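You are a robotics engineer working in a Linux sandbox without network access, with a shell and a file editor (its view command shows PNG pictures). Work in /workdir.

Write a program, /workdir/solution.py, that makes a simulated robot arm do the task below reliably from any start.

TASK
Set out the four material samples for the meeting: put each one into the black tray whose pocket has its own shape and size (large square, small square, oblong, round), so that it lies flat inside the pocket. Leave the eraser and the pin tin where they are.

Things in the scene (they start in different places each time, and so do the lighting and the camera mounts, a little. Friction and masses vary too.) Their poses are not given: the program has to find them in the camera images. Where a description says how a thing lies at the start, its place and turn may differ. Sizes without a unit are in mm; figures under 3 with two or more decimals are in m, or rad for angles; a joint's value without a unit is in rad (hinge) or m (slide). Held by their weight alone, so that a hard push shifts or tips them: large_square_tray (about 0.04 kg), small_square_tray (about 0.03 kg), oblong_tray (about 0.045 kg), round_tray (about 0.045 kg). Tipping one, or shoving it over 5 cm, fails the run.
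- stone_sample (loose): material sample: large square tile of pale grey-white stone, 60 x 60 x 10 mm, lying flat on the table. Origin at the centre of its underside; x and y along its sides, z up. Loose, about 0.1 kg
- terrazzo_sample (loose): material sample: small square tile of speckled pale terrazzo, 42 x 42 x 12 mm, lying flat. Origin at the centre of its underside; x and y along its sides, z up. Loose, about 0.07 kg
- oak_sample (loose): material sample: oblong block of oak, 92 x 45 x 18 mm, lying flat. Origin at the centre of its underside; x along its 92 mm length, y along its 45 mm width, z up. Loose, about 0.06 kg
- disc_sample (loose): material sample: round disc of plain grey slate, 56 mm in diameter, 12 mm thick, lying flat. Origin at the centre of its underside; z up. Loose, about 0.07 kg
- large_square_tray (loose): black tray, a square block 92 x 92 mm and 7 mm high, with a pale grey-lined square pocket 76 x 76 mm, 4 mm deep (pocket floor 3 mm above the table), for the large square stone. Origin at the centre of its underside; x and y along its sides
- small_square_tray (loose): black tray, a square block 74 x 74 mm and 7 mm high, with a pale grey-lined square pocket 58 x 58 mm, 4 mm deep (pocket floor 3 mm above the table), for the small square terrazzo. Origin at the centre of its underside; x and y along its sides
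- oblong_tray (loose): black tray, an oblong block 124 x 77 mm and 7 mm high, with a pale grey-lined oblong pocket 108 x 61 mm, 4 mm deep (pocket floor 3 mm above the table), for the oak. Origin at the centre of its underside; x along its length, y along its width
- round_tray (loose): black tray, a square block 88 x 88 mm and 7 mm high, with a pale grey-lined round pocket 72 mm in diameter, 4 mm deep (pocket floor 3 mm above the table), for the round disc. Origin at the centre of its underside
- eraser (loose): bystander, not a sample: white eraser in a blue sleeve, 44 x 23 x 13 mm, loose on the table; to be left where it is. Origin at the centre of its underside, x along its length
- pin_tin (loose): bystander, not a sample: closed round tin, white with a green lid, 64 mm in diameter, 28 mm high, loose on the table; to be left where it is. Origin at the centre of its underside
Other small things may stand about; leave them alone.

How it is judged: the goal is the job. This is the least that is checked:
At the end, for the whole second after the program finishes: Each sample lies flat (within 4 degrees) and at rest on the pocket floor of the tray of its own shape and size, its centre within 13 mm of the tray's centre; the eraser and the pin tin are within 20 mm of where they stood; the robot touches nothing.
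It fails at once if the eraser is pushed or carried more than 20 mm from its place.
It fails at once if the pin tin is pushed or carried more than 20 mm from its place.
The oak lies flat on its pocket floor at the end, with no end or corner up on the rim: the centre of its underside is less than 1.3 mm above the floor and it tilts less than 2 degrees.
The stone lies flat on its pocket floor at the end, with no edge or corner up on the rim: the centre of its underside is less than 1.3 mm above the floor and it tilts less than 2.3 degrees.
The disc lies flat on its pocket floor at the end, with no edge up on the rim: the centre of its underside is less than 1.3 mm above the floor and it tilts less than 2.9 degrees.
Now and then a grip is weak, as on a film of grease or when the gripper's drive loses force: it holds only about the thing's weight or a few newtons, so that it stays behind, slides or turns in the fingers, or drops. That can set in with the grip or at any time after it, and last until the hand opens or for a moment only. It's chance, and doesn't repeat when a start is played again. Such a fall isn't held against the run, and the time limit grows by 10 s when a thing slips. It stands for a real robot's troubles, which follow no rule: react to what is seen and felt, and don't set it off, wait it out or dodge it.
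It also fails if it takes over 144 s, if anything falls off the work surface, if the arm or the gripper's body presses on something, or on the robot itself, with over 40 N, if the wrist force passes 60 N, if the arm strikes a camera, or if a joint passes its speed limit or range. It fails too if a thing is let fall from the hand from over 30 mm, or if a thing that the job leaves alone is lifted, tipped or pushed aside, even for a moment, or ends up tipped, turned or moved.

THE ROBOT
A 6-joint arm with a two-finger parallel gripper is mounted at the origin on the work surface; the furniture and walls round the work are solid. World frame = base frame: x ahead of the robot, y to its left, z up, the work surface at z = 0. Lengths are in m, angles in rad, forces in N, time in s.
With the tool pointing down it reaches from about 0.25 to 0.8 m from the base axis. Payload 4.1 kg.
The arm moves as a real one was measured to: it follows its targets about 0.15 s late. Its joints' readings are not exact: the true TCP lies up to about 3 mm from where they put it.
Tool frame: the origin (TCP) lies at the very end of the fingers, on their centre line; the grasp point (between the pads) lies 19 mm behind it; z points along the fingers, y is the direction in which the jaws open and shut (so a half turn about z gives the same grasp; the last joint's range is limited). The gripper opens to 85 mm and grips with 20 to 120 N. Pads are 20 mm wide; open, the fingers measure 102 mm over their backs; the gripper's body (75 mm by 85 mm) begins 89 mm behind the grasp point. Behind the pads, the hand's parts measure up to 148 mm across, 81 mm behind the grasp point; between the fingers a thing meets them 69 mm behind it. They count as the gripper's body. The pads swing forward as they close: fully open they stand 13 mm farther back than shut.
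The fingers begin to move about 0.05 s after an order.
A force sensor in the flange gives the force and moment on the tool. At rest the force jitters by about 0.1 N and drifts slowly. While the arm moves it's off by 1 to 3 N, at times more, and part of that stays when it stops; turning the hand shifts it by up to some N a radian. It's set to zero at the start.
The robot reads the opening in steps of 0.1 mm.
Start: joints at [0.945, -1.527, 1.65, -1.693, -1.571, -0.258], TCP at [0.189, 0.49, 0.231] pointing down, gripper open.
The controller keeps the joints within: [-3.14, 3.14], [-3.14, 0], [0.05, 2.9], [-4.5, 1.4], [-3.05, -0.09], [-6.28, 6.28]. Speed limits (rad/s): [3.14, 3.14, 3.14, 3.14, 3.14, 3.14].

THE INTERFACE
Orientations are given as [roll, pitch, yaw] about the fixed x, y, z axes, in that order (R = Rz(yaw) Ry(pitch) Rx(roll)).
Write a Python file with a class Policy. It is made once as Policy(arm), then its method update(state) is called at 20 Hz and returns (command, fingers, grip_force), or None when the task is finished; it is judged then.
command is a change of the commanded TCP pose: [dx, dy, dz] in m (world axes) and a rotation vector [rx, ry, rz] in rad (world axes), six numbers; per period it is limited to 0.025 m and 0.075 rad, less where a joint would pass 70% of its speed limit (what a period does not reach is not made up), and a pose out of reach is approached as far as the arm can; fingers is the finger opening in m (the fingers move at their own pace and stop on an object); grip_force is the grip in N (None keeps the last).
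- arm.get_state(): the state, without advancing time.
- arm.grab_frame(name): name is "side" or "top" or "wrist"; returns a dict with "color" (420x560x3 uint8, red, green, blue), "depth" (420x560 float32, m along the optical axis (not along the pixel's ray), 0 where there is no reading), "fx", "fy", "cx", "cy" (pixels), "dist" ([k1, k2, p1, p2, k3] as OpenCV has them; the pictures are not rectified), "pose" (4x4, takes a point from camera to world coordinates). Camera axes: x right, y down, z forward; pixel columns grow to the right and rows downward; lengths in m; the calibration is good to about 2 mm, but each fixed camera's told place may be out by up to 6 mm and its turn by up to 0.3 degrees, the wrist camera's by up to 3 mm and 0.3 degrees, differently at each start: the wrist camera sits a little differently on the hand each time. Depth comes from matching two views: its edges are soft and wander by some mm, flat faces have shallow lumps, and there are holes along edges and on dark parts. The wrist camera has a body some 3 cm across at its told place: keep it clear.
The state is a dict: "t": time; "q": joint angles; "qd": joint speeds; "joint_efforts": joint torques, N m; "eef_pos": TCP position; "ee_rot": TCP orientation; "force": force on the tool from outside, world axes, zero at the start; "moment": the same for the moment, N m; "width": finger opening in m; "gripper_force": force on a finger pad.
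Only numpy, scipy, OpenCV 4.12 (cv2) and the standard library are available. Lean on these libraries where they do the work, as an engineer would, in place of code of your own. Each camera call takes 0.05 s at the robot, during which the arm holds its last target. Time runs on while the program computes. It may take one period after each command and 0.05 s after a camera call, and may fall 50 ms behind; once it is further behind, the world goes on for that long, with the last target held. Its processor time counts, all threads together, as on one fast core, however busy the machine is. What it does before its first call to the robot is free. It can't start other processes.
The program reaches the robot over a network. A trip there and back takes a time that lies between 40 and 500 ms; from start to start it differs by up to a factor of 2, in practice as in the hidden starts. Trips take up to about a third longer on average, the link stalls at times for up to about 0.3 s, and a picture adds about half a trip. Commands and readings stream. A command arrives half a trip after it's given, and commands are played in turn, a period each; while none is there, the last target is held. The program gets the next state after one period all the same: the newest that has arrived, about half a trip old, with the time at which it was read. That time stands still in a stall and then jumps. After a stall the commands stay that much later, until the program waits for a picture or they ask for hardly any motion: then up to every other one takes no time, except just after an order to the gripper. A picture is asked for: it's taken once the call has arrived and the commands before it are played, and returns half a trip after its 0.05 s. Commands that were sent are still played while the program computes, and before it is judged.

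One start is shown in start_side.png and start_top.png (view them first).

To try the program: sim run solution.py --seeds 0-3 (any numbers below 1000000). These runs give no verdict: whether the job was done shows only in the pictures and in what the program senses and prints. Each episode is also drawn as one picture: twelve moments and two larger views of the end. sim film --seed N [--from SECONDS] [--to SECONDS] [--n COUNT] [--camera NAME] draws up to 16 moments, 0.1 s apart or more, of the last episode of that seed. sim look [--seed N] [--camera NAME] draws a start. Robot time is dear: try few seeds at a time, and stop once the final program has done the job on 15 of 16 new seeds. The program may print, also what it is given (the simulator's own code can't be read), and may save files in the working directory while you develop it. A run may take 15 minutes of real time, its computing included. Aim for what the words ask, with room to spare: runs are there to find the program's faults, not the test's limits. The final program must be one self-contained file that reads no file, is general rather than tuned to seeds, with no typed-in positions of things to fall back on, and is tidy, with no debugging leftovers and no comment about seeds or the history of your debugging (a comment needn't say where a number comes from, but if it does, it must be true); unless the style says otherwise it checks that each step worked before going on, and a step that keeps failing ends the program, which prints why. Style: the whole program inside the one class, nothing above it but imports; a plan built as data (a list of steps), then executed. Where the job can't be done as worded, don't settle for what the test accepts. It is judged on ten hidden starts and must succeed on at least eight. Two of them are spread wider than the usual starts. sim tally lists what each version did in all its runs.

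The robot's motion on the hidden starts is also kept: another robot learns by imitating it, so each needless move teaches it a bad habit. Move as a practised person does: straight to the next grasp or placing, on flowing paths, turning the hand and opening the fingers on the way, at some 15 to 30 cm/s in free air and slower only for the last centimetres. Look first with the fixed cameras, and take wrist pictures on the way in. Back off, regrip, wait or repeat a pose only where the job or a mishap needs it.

View /workdir/start_side.png

View /workdir/start_top.png

```bash
cd /workdir; ls -la; sim --help; sim run --help; sim look --help; sim film --help; nproc; python3 -c "import numpy,scipy,cv2;print(numpy.__version__,scipy.__version__,cv2.__version__)"
```

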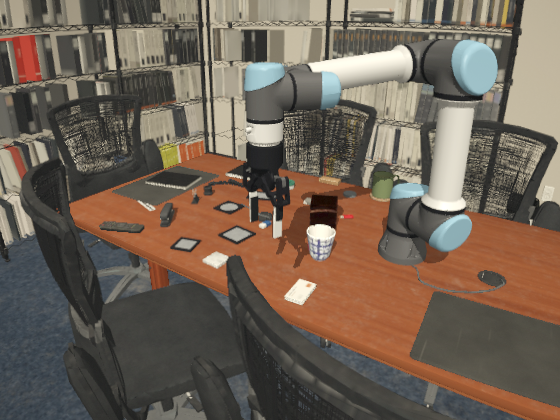

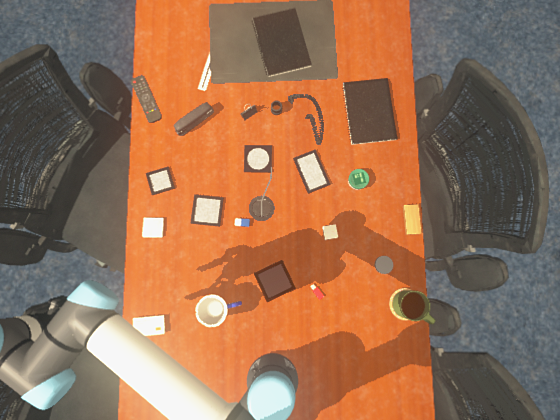

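```text
total 700
drwxr-xr-x  3 agent agent   4096 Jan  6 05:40 .
drwxr-xr-x 23 root  root    4096 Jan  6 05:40 ..
drwxr-xr-x  2 agent agent   4096 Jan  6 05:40 pics
-rw-r--r--  1 agent agent 357989 Jan  1  1970 start_side.png
-rw-r--r--  1 agent agent 342576 Jan  1  1970 start_top.png
usage: sim [-h] {run,look,film,tally} ...

positional arguments:
  {run,look,film,tally}

options:
  -h, --help            show this help message and exit
usage: sim run [-h] [--seeds SEEDS] [--film] program

positional arguments:
  program

options:
  -h, --help     show this help message and exit
  --seeds SEEDS
  --film
usage: sim look [-h] [--seed SEED] [--camera CAMERA]

options:
  -h, --help       show this help message and exit
  --seed SEED
  --camera CAMERA
usage: sim film [-h] [--seed SEED] [--from START] [--to STOP] [--n N]
                [--camera CAMERA]

options:
  -h, --help       show this help message and exit
  --seed SEED
  --from START
  --to STOP
  --n N
  --camera CAMERA
4
2.3.5 1.16.1 4.12.0
```

```bash
cd /workdir; for s in 0 1 2 3 4 5; do sim look --seed $s --camera top; done; sim look --seed 0 --camera wrist; ls pics; sim tally
```

```bash
cd /workdir; mkdir -p data; cat > cap.py <<'E'
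import numpy as np, pickle, time, os
class Policy:
    def __init__(s, arm):
        s.arm=arm
    def update(s, st):
        print(st)
        d={'st':st}
        for n in ['top','side','wrist']:
            d[n]=s.arm.grab_frame(n); print(n, s.arm.get_state()['t'])
        d['top2']=s.arm.grab_frame('top')
        k=len([f for f in os.listdir('/workdir/data') if f.startswith('s')])
        pickle.dump(d,open('/workdir/data/s%d_%d.pkl'%(k,int(abs(d['top']['pose'][0,3])*1e6)),'wb'))
        for n in ['top','side','wrist']:
            print(n,{k:v for k,v in d[n].items() if k not in('color','depth')})
        return None
E
sim run cap.py --seeds 0-0; ls data
```

```text
picture: /workdir/pics/look_1.png
picture: /workdir/pics/look_2.png
picture: /workdir/pics/look_3.png
picture: /workdir/pics/look_4.png
picture: /workdir/pics/look_5.png
picture: /workdir/pics/look_6.png
picture: /workdir/pics/look_7.png
look_1.png
look_2.png
look_3.png
look_4.png
look_5.png
look_6.png
look_7.png
no runs yet
```

```text
seed 0: ran (2.82 s)
  peaks (forces smoothed over 0.04 s; joint_speed as a share of its limit): {'wrist_N': 0.02, 'joint_speed': 0.0}
  printed:
    {'t': 0.0, 'q': array([ 0.944892, -1.527108,  1.649616, -1.6932  , -1.5708  , -0.25812 ]), 'qd': array([ 4.16369705e-04, -2.56409526e-04, -7.96720296e-04, -6.58834404e-04,
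           -6.74856421e-04,  1.71418956e-05]), 'joint_efforts': array([ 3.68005409e-02, -2.48599652e+01, -2.29469063e+01, -2.55905478e+00,
           -1.81222102e-03,  1.71684042e-02]), 'eef_pos': array([0.18876535, 0.48986986, 0.23115494]), 'ee_rot': array([-3.14156957e+00,  1.01808248e-04,  1.20301200e+00]), 'force': array([0., 0., 0.]), 'moment': array([-4.26964389e-05, -6.00752536e-04,  3.63401457e-04]), 'gripper_force': 0.0, 'width': 0.085412}
    top 0.2583
    side 0.6583
    wrist 1.0167
    top {'fx': 430.5835658057882, 'fy': 430.5835658057882, 'cx': 280.4769046682726, 'cy': 213.54485074382515, 'dist': array([0.01018969, 0.        , 0.        , 0.        , 0.        ]), 'pose': array([[ 0.00262206, -0.98827421,  0.152667  ,  0.31116426],
           [-0.9999943 , -0.00291634, -0.00170375,  0.006659  ],
           [ 0.002129  , -0.15266166, -0.98827622,  1.33581698],
           [ 0.        ,  0.        ,  0.        ,  1.        ]])}
    side {'fx': 403.2934570673047, 'fy': 403.2934570673047, 'cx': 270.5425992725925, 'cy': 203.13791575753535, 'dist': array([-0.1123765,  0.       ,  0.       ,  0.       ,  0.       ]), 'pose': array([[-0.83763729, -0.20204134,  0.507487  , -0.28263969],
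           [-0.54603034,  0.33463729, -0.76802914,  1.14834633],
           [-0.01465044, -0.92043315, -0.39062538,  0.62940059],
           [ 0.        ,  0.        ,  0.        ,  1.        ]])}
    wrist {'fx': 340.41648789642693, 'fy': 340.41648789642693, 'cx': 277.3570185782712, 'cy': 213.74308529858288, 'dist': array([-0.02589356,  0.        ,  0.        ,  0.        ,  0.        ]), 'pose': array([[ 9.33231824e-01, -3.47809688e-01, -9.00376752e-02,
             2.30465761e-01],
           [-3.59274468e-01, -9.03776108e-01, -2.32616860e-01,
             5.54343644e-01],
           [-4.67502067e-04,  2.49433695e-01, -9.68391766e-01,
             4.19681222e-01],
           [ 0.00000000e+00,  0.00000000e+00,  0.00000000e+00,
             1.00000000e+00]])}
1 run
s0_311164.pkl
```

```bash
cd /workdir; sim run cap.py --seeds 1-11 | grep -c ran; ls -tr data; python3 -c "
import cv2,numpy as np
im=[cv2.imread('pics/look_%d.png'%i) for i in range(1,7)]
print(im[0].shape)
cv2.imwrite('m.png',np.vstack([np.hstack(im[:3]),np.hstack(im[3:])]))"
```

View /workdir/m.png

View /workdir/pics/look_7.png

```text
11
s0_311164.pkl
s1_297212.pkl
s2_312462.pkl
s3_313130.pkl
s4_310940.pkl
s5_287549.pkl
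s6_312260.pkl
s7_295329.pkl
s8_286421.pkl
s9_285151.pkl
s10_288467.pkl
s11_300161.pkl
(420, 560, 3)
```

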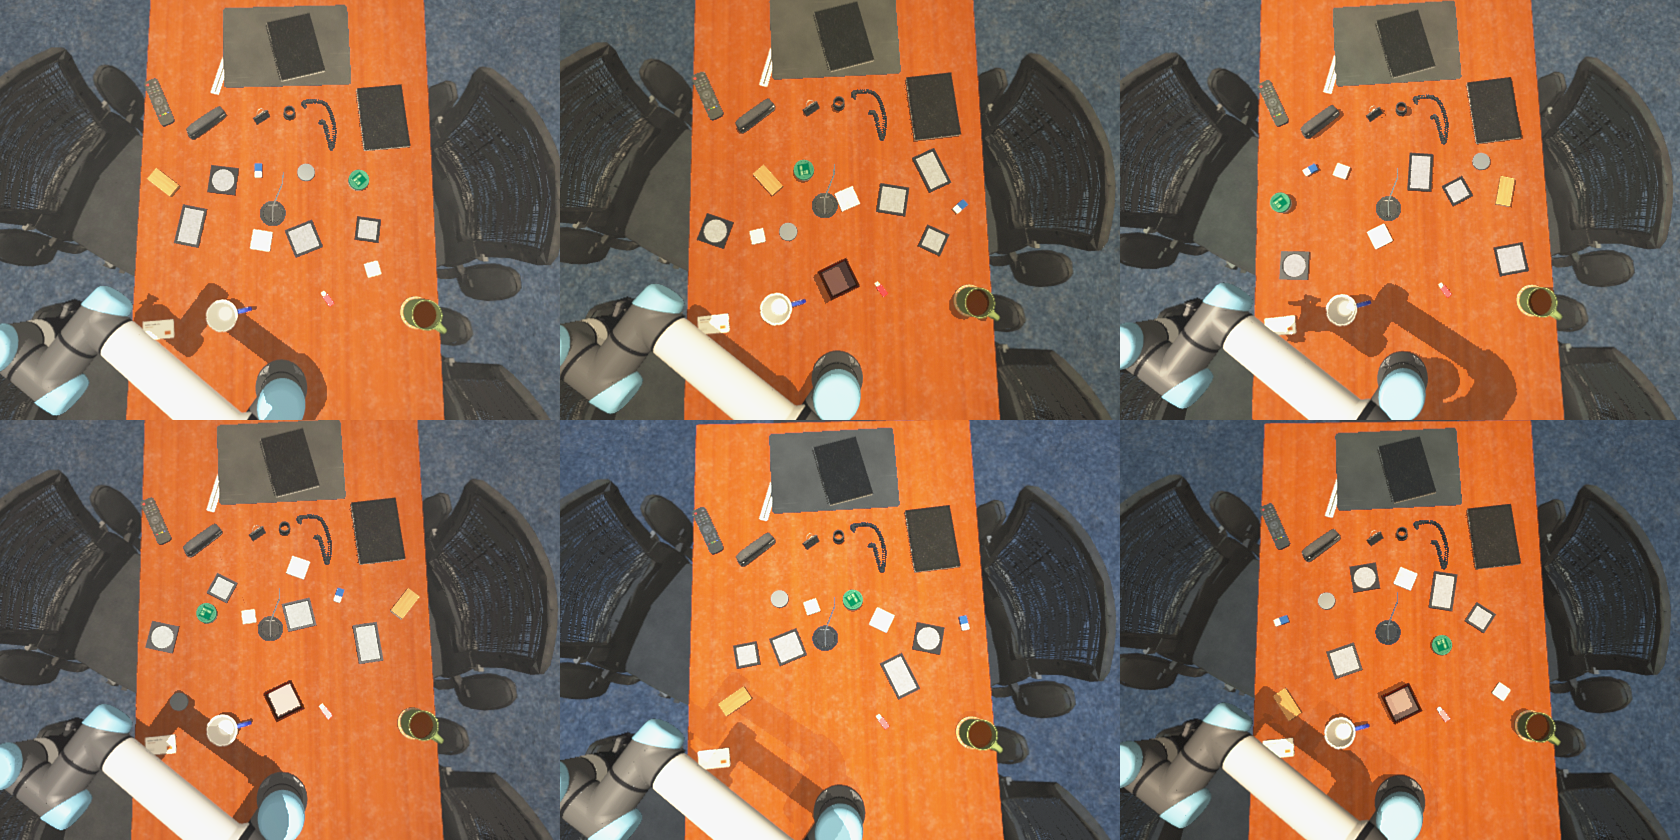

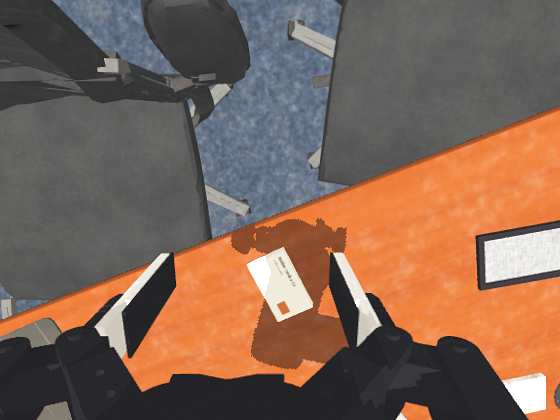

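```bash
cd /workdir; cat > util.py <<'E'
import numpy as np, cv2, pickle, glob
def load(k): return pickle.load(open(glob.glob('data/s%d_*'%k)[0],'rb'))
def K(f): return np.array([[f['fx'],0,f['cx']],[0,f['fy'],f['cy']],[0,0,1]])
def cloud(f):
    u,v=np.meshgrid(np.arange(560.),np.arange(420.))
    n=cv2.undistortPoints(np.stack([u,v],-1).reshape(-1,1,2),K(f),f['dist']).reshape(420,560,2)
    p=np.dstack([n,np.ones((420,560))])*f['depth'][...,None]
    return p@f['pose'][:3,:3].T+f['pose'][:3,3]
def ortho(f,img,z=0,res=.001,x=(0.1,.9),y=(-.5,.5),interp=cv2.INTER_CUBIC):
    X,Y=np.meshgrid(np.arange(x[1],x[0],-res),np.arange(y[1],y[0],-res),indexing='ij')
    P=(np.dstack([X,Y,0*X+z])-f['pose'][:3,3])@f['pose'][:3,:3]
    n=P[...,:2]/P[...,2:]; n=n*(1+f['dist'][0]*(n**2).sum(-1,keepdims=True))
    return cv2.remap(img,(n[...,0]*f['fx']+f['cx']).astype('f4'),(n[...,1]*f['fy']+f['cy']).astype('f4'),interp)
E
python3 -c "
from util import *
d=load(3);f=d['top'];P=cloud(f)
z=P[...,2].astype('f4');z[f['depth']==0]=np.nan
a=ortho(f,f['color'][...,::-1].copy());h=ortho(f,z,interp=0)
hh=cv2.applyColorMap(np.clip((np.nan_to_num(h)+.01)/.05*255,0,255).astype('u1'),cv2.COLORMAP_TURBO);hh[np.isnan(h)]=0
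cv2.imwrite('m.png',np.hstack([a,hh]))
f=d['side'];P=cloud(f)
z=P[...,2].astype('f4');z[f['depth']==0]=np.nan
hh=cv2.applyColorMap(np.clip((np.nan_to_num(z)+.01)/.25*255,0,255).astype('u1'),cv2.COLORMAP_TURBO);hh[np.isnan(z)]=0
cv2.imwrite('m2.png',cv2.resize(np.hstack([f['color'][100:340,60:440,::-1],hh[100:340,60:440]]),None,fx=2.6,fy=2.6,interpolation=cv2.INTER_CUBIC))
"
```

View /workdir/m.png

View /workdir/m2.png

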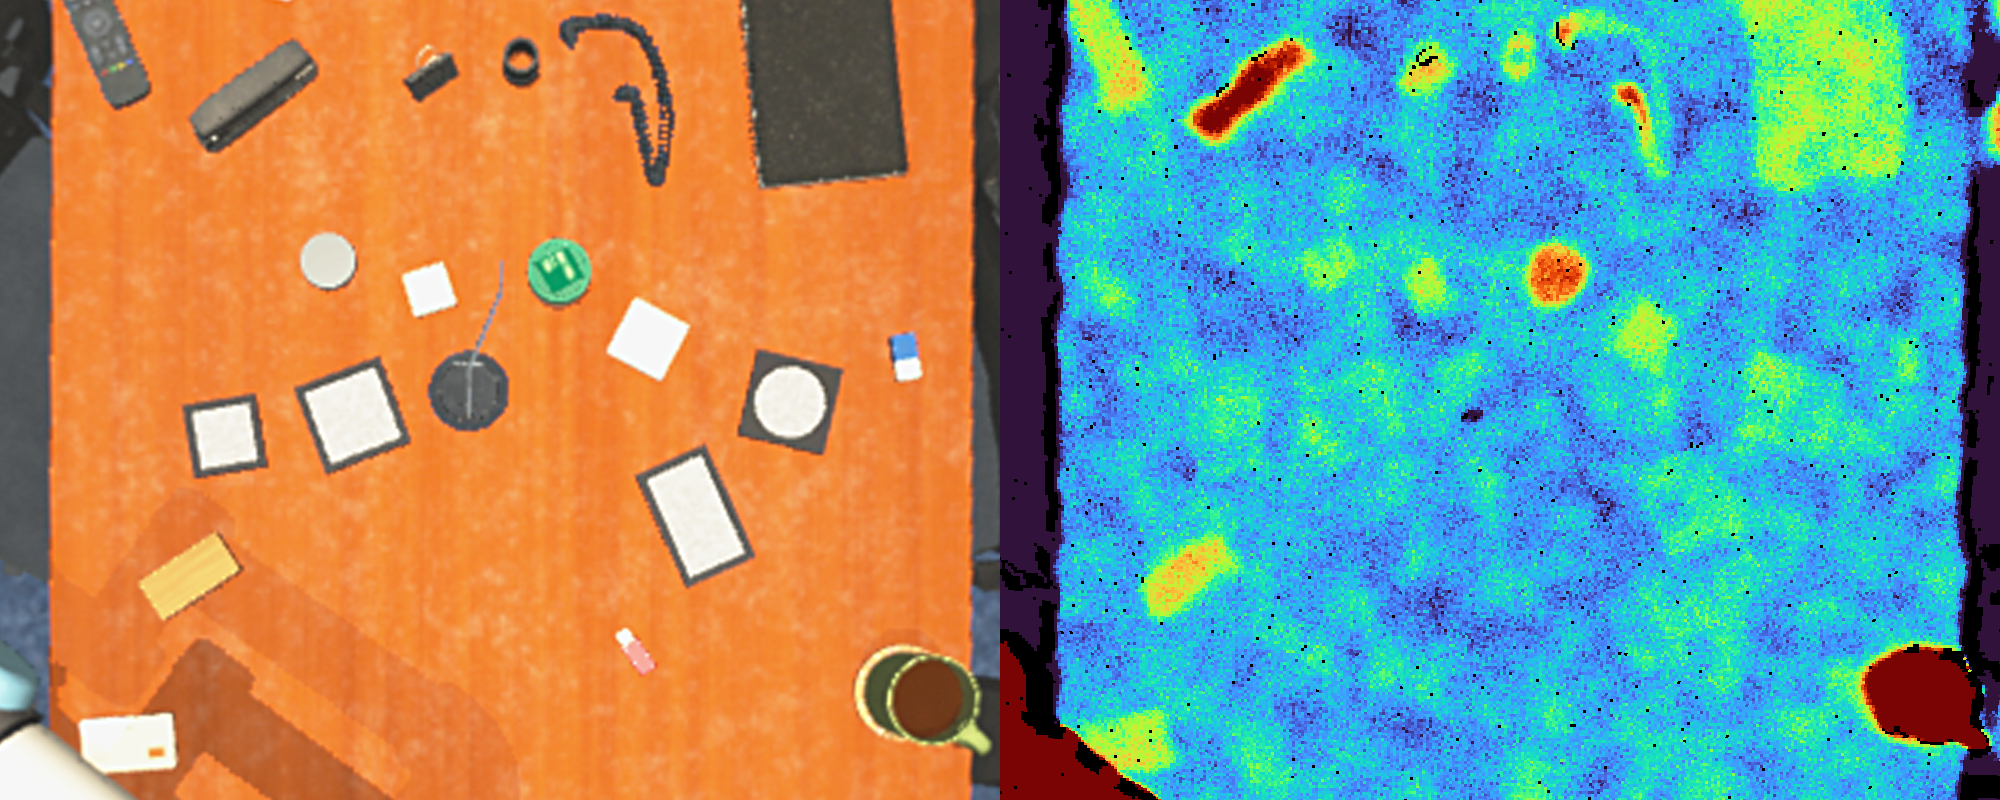

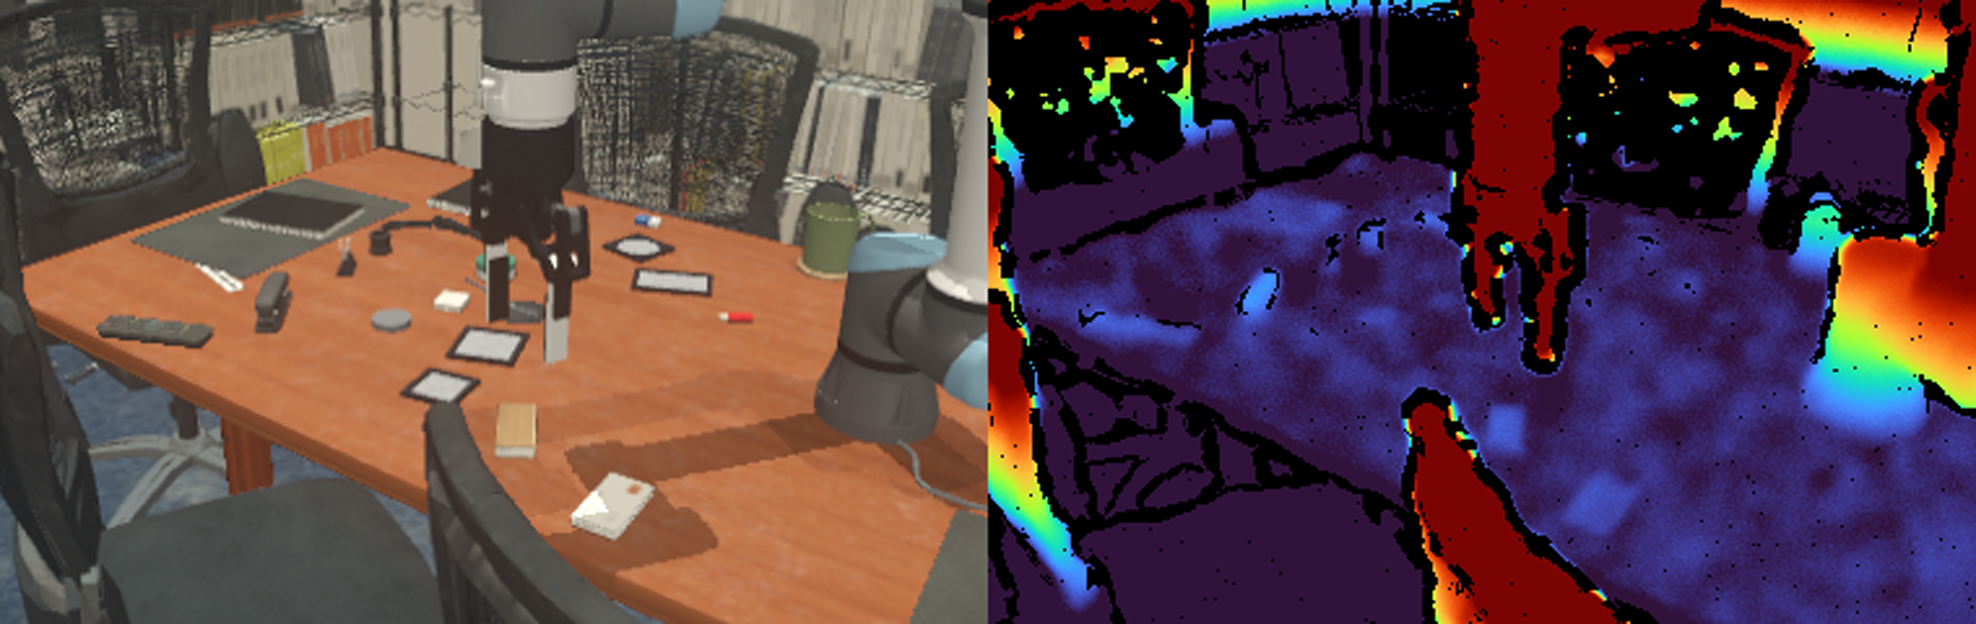

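```bash
cd /workdir; python3 -c "
from util import *
im=[]
for k in range(12):
    f=load(k)['top'];a=ortho(f,f['color'][...,::-1].copy(),res=.0015,x=(.1,.85));cv2.putText(a,str(k),(5,20),0,.7,(255,255,255),2);im.append(a)
cv2.imwrite('m.png',np.vstack([np.hstack(im[i*3:i*3+3]) for i in range(4)]))
d=load(0);f=d['wrist'];P=cloud(f)
z=P[...,2].astype('f4');z[f['depth']==0]=np.nan
hh=cv2.applyColorMap(np.clip((np.nan_to_num(z)+.01)/.04*255,0,255).astype('u1'),cv2.COLORMAP_TURBO);hh[np.isnan(z)]=0
cv2.imwrite('m2.png',cv2.resize(np.hstack([f['color'][...,::-1],hh]),None,fx=1.6,fy=1.6))
from scipy.spatial.transform import Rotation as R
for k in range(12):
    d=load(k);T=np.eye(4);T[:3,:3]=R.from_euler('xyz',d['st']['ee_rot']).as_matrix();T[:3,3]=d['st']['eef_pos']
    C=np.linalg.inv(T)@d['wrist']['pose'];print(C[:3,3].round(4),C[:3,2].round(3),C[:3,0].round(3),d['wrist']['fx'],d['st']['eef_pos'].round(3))
"
```

View /workdir/m.png

View /workdir/m2.png

```text
[ 0.0751  0.0157 -0.1885] [-0.249 -0.     0.968] [0. 1. 0.] 340.41648789642693 [0.189 0.49  0.231]
[ 0.0751  0.0157 -0.1885] [-0.249 -0.     0.968] [0. 1. 0.] 340.41648789642693 [0.189 0.49  0.231]
[ 0.0751  0.0157 -0.1885] [-0.249 -0.     0.968] [0. 1. 0.] 340.41648789642693 [0.189 0.49  0.231]
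[ 0.0751  0.0157 -0.1885] [-0.249 -0.     0.968] [0. 1. 0.] 340.41648789642693 [0.189 0.49  0.231]
[ 0.0751  0.0157 -0.1885] [-0.249 -0.     0.968] [0. 1. 0.] 340.41648789642693 [0.189 0.49  0.231]
[ 0.0751  0.0157 -0.1885] [-0.249 -0.     0.968] [0. 1. 0.] 340.41648789642693 [0.189 0.49  0.231]
[ 0.0751  0.0157 -0.1885] [-0.249 -0.     0.968] [0. 1. 0.] 340.41648789642693 [0.189 0.49  0.231]
[ 0.0751  0.0157 -0.1885] [-0.249 -0.     0.968] [0. 1. 0.] 340.41648789642693 [0.189 0.49  0.231]
[ 0.0751  0.0157 -0.1885] [-0.249 -0.     0.968] [0. 1. 0.] 340.41648789642693 [0.189 0.49  0.231]
[ 0.0751  0.0157 -0.1885] [-0.249 -0.     0.968] [0. 1. 0.] 340.41648789642693 [0.189 0.49  0.231]
[ 0.0751  0.0157 -0.1885] [-0.249 -0.     0.968] [0. 1. 0.] 340.41648789642693 [0.189 0.49  0.231]
[ 0.0751  0.0157 -0.1885] [-0.249 -0.     0.968] [0. 1. 0.] 340.41648789642693 [0.189 0.49  0.231]
```

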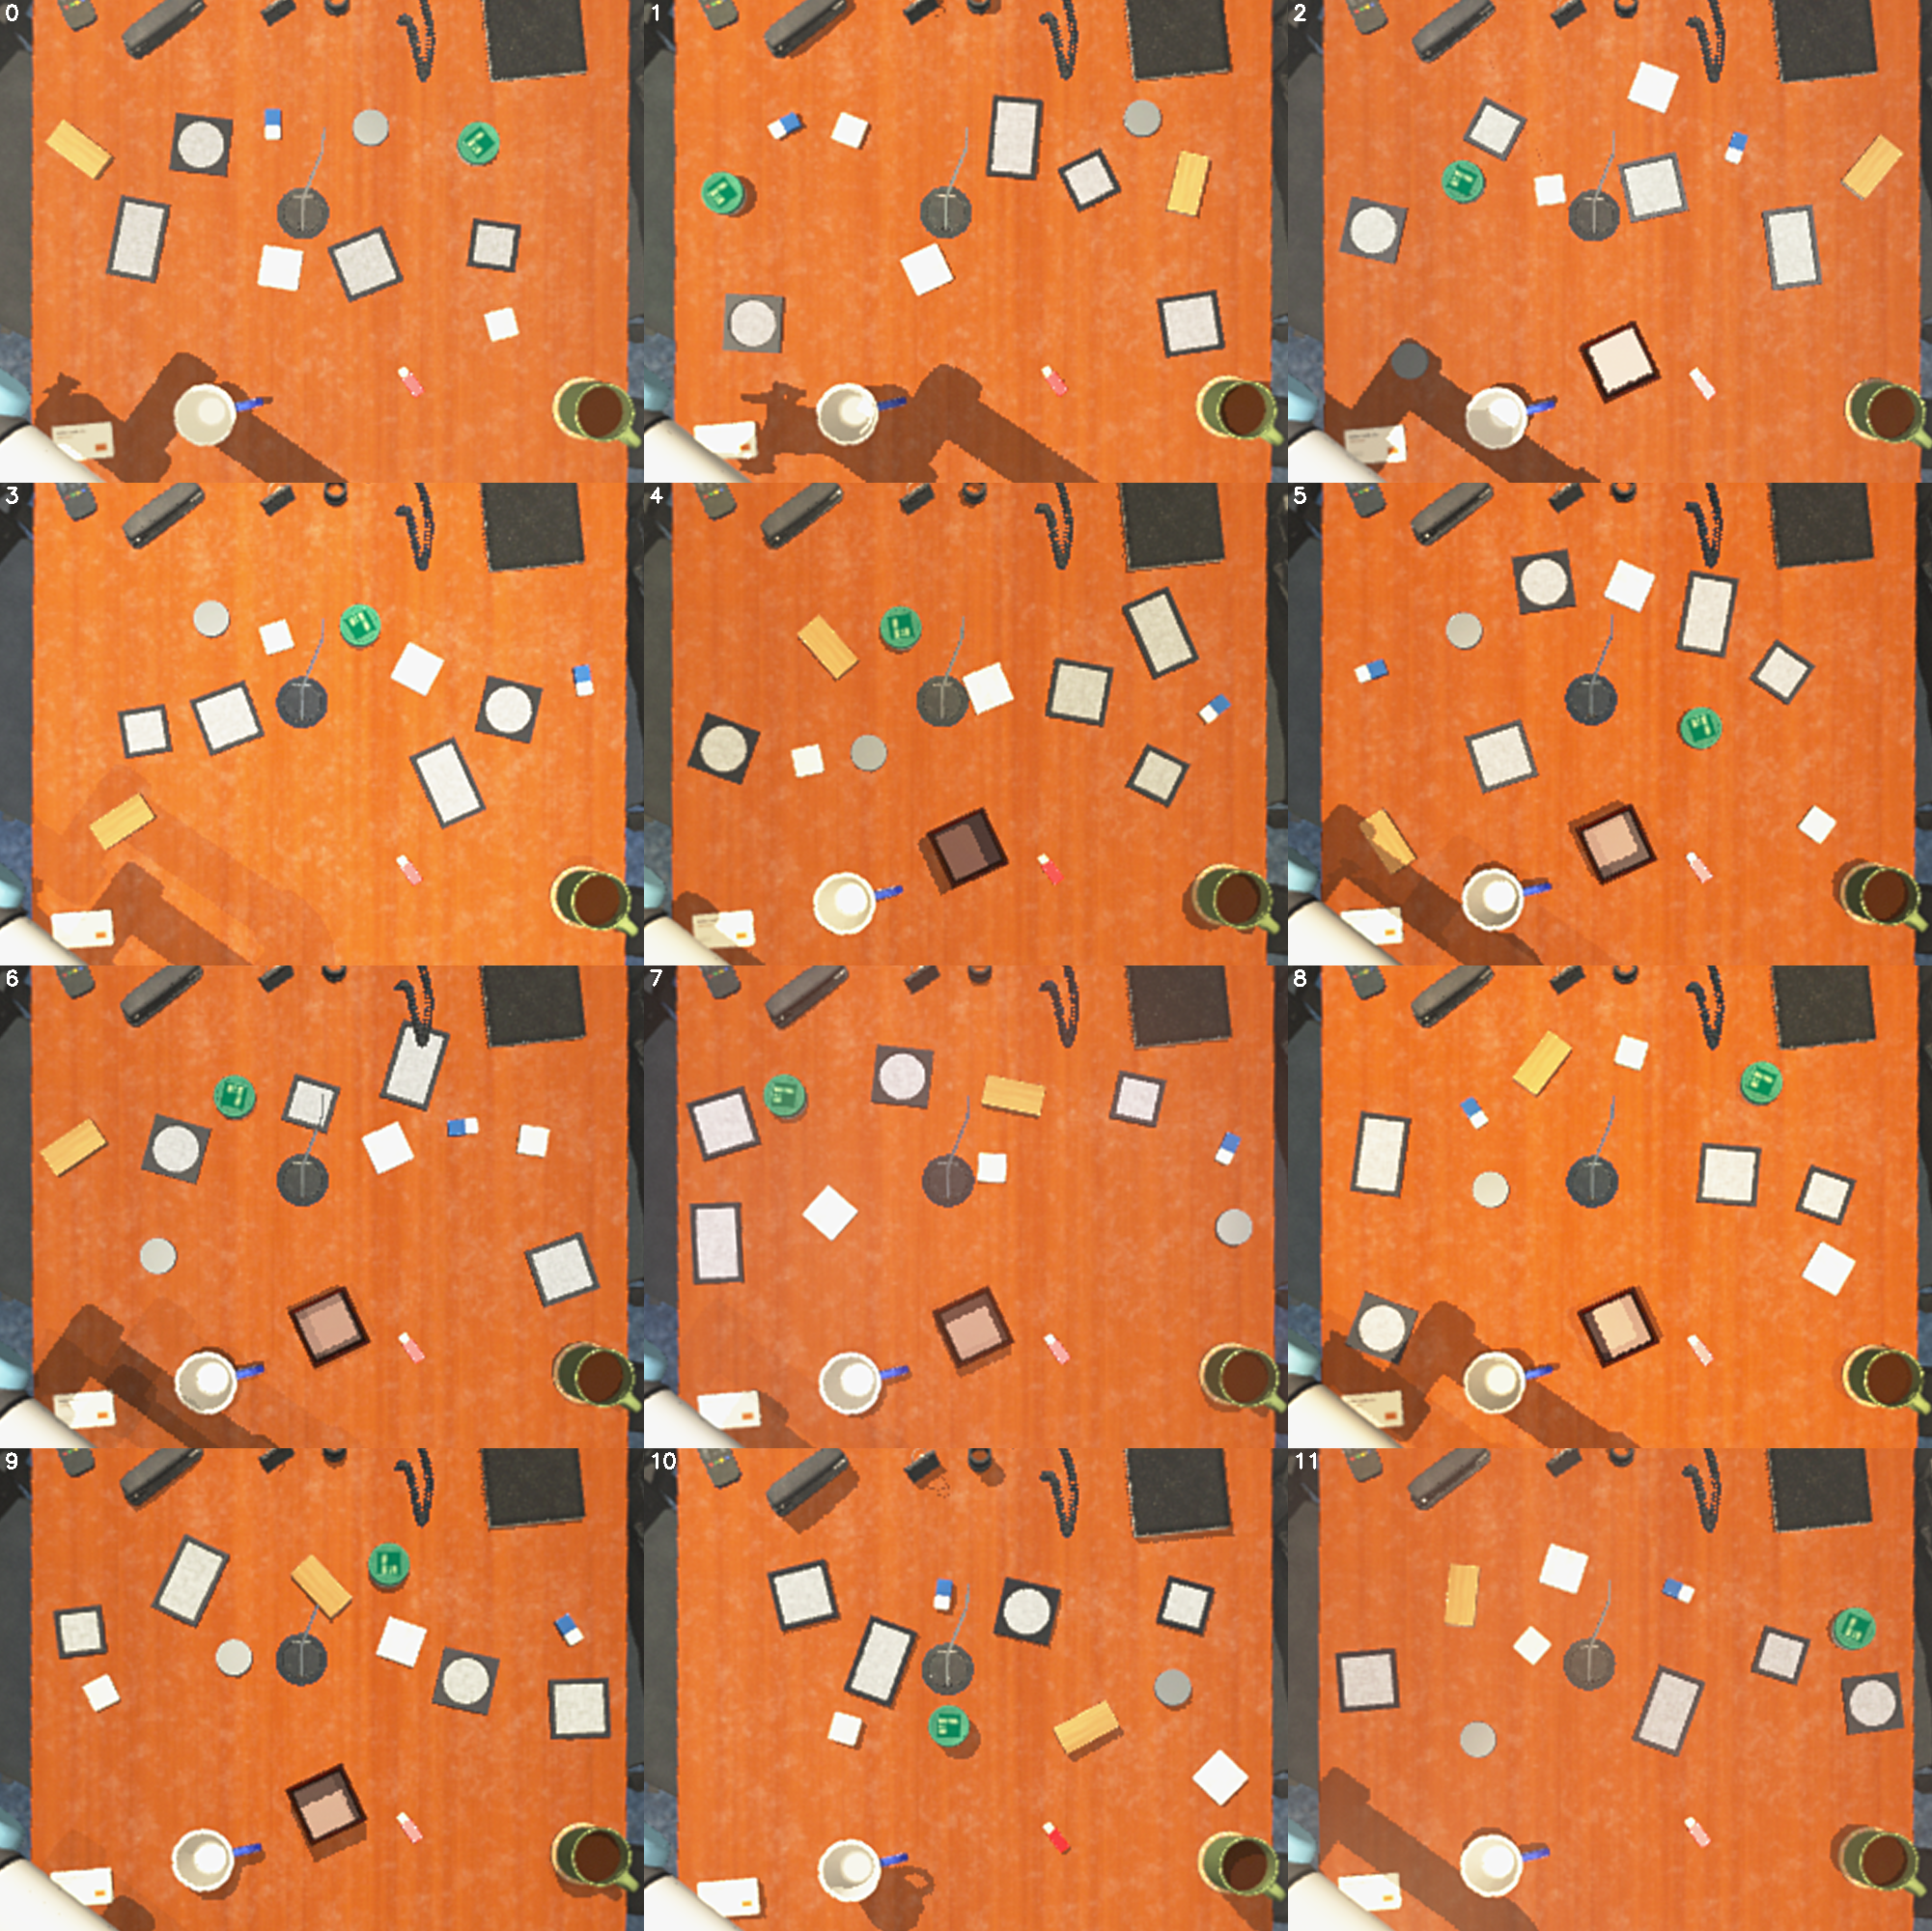

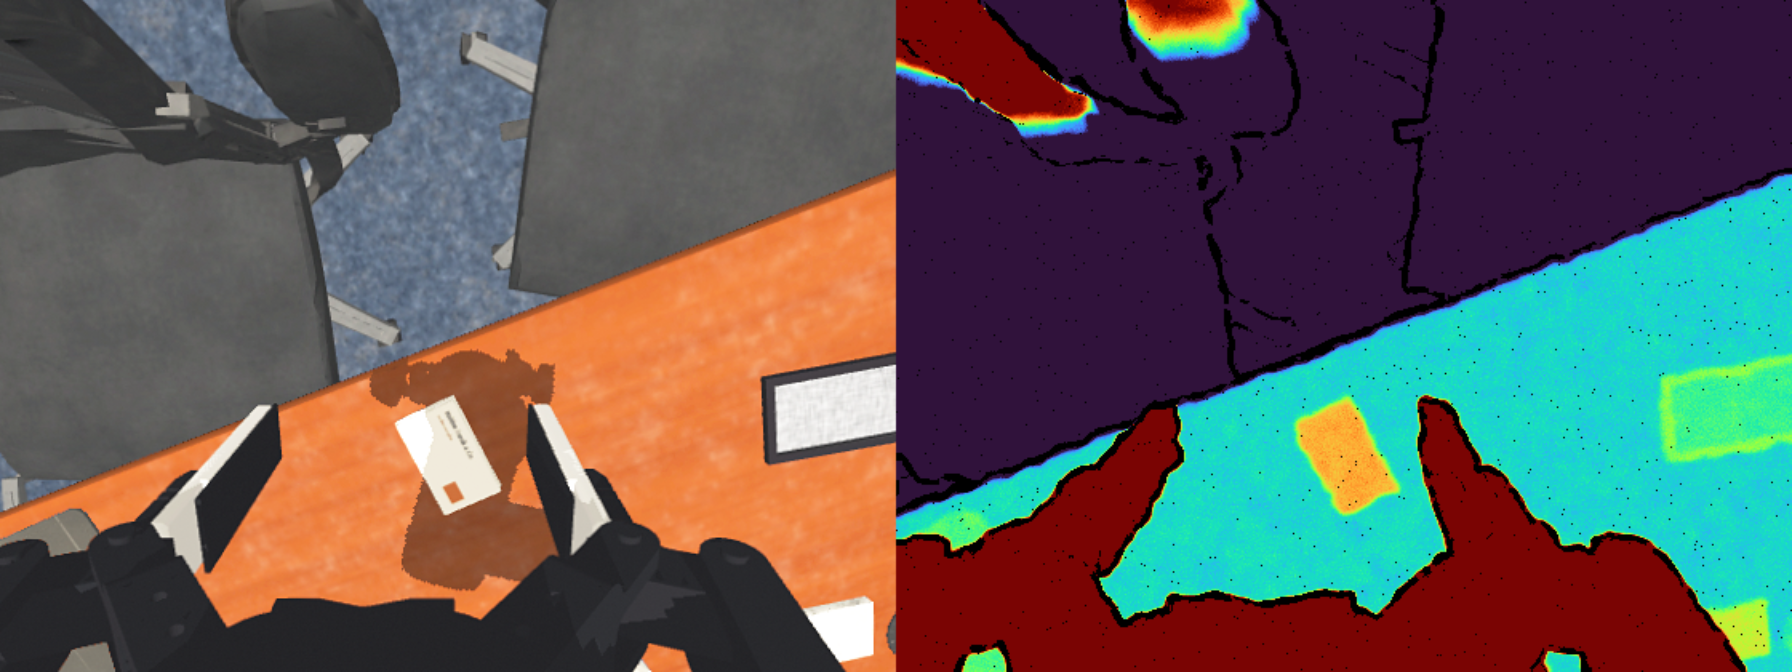

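```bash
cd /workdir; mkdir -p exp; cat > exp1.py <<'E'
import numpy as np, pickle, cv2
from scipy.spatial.transform import Rotation as R
class Policy:
    def __init__(s, arm):
        s.arm=arm; s.g=None; s.log=[]; s.fr=[]; s.w=.085
    def update(s, st):
        s.st=st
        if s.g is None:
            s.p=st['eef_pos'].copy(); s.g=s.run()
        d=next(s.g,None)
        s.log.append((st,s.p.copy(),s.w))
        if d is None:
            pickle.dump((s.log,s.fr),open('/workdir/exp/e1_%d.pkl'%int(s.key*1e6),'wb')); return None
        return np.r_[d,0,0,0],s.w,40
    def go(s,q,T):
        a=s.p.copy();n=int(T*20)
        for i in range(1,n+1):
            u=i/n;u=u*u*(3-2*u);p=a+(np.array(q)-a)*u;d=p-s.p;s.p=p;yield d
    def wait(s,T):
        for i in range(int(T*20)): yield np.zeros(3)
    def pic(s,tag):
        f=s.arm.grab_frame('wrist'); s.fr.append((tag,f,s.arm.get_state(),s.p.copy()))
    def run(s):
        s.key=s.arm.grab_frame('top')['pose'][0,3]
        s.pic('start')
        yield from s.go([.24,-.26,.2],2.5)
        yield from s.go([.24,-.26,.06],.8)
        s.pic('moving')
        yield from s.wait(.6)
        s.pic('still')
        for w in (.06,.042,0,.06):
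            s.w=w
            yield from s.wait(1.0)
            s.pic('w%g'%w)
        for w in (.06,0):
            s.w=w
            yield from s.go([.24,-.26,.006-(.005 if w else 0)],.8)
            yield from s.wait(.7)
            f0=s.st['force'][2]
            while s.st['force'][2]-f0<5 and s.p[2]>-.015:
                s.p=s.p+[0,0,-.00015]; yield np.array([0,0,-.00015])
            print('touch',w,s.st['width'],s.st['eef_pos'],s.p,s.st['force'])
            yield from s.go([.24,-.26,.02],.4)
E
sim run exp1.py --seeds 0-3; python3 -c "
from util import *
for k in (0,4,5):
  d=load(k)
  for c in ('top','side'):
    P=cloud(d[c])[d[c]['depth']>0]
    for n,xy,r in [('cup',(.2,.17),.06),('pen',(.22,.09),.03),('pot',(.29,-.02),.06),('mug',(.2,-.42),.07),('grom',(.51,.03),.03),('lany',(.75,-.16),.04),('arm',(.3,-.55),.08),('arm2',(.5,.55),.08)]:
        m=(np.hypot(*(P[:,:2]-xy).T)<r)&(P[:,2]<.22)
        if m.sum(): print(k,c,n,np.percentile(P[m,2],[50,90,100]).round(3))
"
```

```text
seed 0: ran (21.03 s)
  peaks (forces smoothed over 0.04 s; joint_speed as a share of its limit): {'wrist_N': 58.62, 'joint_speed': 0.68}
  printed:
    touch 0.06 0.059998 [ 0.23998313 -0.25905662 -0.00452887] [ 0.24   -0.26   -0.0059] [-0.93133226  2.59436093  7.78166447]
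    touch 0 0.0 [ 0.24001611 -0.2590472   0.00052063] [ 0.24   -0.26   -0.0009] [-1.33177632  3.70510029 10.08087846]
seed 1: ran (20.56 s)
  peaks (forces smoothed over 0.04 s; joint_speed as a share of its limit): {'wrist_N': 53.01, 'joint_speed': 0.69}
  printed:
    touch 0.06 0.059998 [ 0.24000069 -0.2590793  -0.0045675 ] [ 0.24   -0.26   -0.0059] [-1.06121643  4.83985049 12.30584447]
    touch 0 0.0 [ 0.23999399 -0.25905333  0.00053736] [ 0.24    -0.26    -0.00075] [-1.01428797  2.8214109   7.57810985]
seed 2: stopped at 18.68 s: the force at the wrist passed 60 N (18.68 s)
  peaks (forces smoothed over 0.04 s; joint_speed as a share of its limit): {'wrist_N': 60.21, 'joint_speed': 0.69}
  printed:
    touch 0.06 0.059998 [ 0.24000006 -0.25908881 -0.00456302] [ 0.24    -0.26    -0.00575] [-0.80441898  4.352933   12.26433827]
    touch 0 -0.0 [ 0.24003347 -0.2590917   0.00050151] [ 0.24    -0.26    -0.00105] [-2.06800708  5.82547483 15.39592911]
seed 3: ran (20.01 s)
  peaks (forces smoothed over 0.04 s; joint_speed as a share of its limit): {'wrist_N': 45.62, 'joint_speed': 0.69}
  printed:
    touch 0.06 0.059998 [ 0.23999152 -0.25907781 -0.00453896] [ 0.24    -0.26    -0.00575] [-0.74221316  3.06141503  9.35603112]
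    touch 0 -0.0 [ 0.24002665 -0.25908656  0.00052034] [ 0.24   -0.26   -0.0006] [-1.62534852  4.48418853 11.47134319]
seed 0 drawn, picture: /workdir/pics/film_16_0.png
seed 1 drawn, picture: /workdir/pics/film_16_1.png
seed 2 drawn, picture: /workdir/pics/film_16_2.png
seed 3 drawn, picture: /workdir/pics/film_16_3.png
4 run
0 top cup [0.022 0.064 0.076]
0 top pen [0.002 0.043 0.06 ]
0 top pot [-0.003  0.002  0.008]
0 top mug [0.055 0.074 0.093]
0 top grom [0.001 0.005 0.012]
0 top lany [0.    0.011 0.024]
0 top arm [-0.151 -0.102 -0.018]
0 top arm2 [-0.22  -0.21  -0.125]
0 side cup [0.031 0.068 0.077]
0 side pen [0.001 0.061 0.067]
0 side pot [-0.009 -0.002  0.011]
0 side mug [0.047 0.085 0.09 ]
0 side grom [-0.013 -0.001  0.018]
0 side lany [-0.007  0.013  0.147]
0 side arm [-0.024  0.06   0.069]
0 side arm2 [-0.227 -0.223 -0.217]
4 top cup [0.026 0.068 0.081]
4 top pen [0.006 0.04  0.071]
4 top pot [0.01  0.049 0.078]
4 top mug [0.062 0.077 0.095]
4 top grom [0.008 0.012 0.018]
4 top lany [0.006 0.017 0.029]
4 top arm [-0.142 -0.057 -0.016]
4 top arm2 [-0.214 -0.206 -0.133]
4 side cup [0.036 0.074 0.081]
4 side pen [0.064 0.071 0.072]
4 side pot [0.08  0.097 0.104]
4 side mug [0.055 0.089 0.097]
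4 side grom [0.008 0.013 0.024]
4 side lany [-0.002  0.015  0.112]
4 side arm [-0.01   0.062  0.062]
4 side arm2 [-0.225 -0.221 -0.215]
5 top cup [0.02  0.066 0.08 ]
5 top pen [0.005 0.042 0.066]
5 top pot [0.012 0.055 0.071]
5 top mug [0.058 0.076 0.088]
5 top grom [0.002 0.006 0.012]
5 top lany [0.007 0.018 0.032]
5 top arm [-0.142 -0.078 -0.013]
5 top arm2 [-0.217 -0.21  -0.168]
5 side cup [0.026 0.074 0.081]
5 side pen [0.063 0.075 0.076]
5 side pot [0.084 0.096 0.102]
5 side mug [0.042 0.082 0.09 ]
5 side grom [-0.     0.005  0.018]
5 side lany [-0.001  0.008  0.125]
5 side arm [0.034 0.044 0.046]
5 side arm2 [-0.222 -0.218 -0.213]
```

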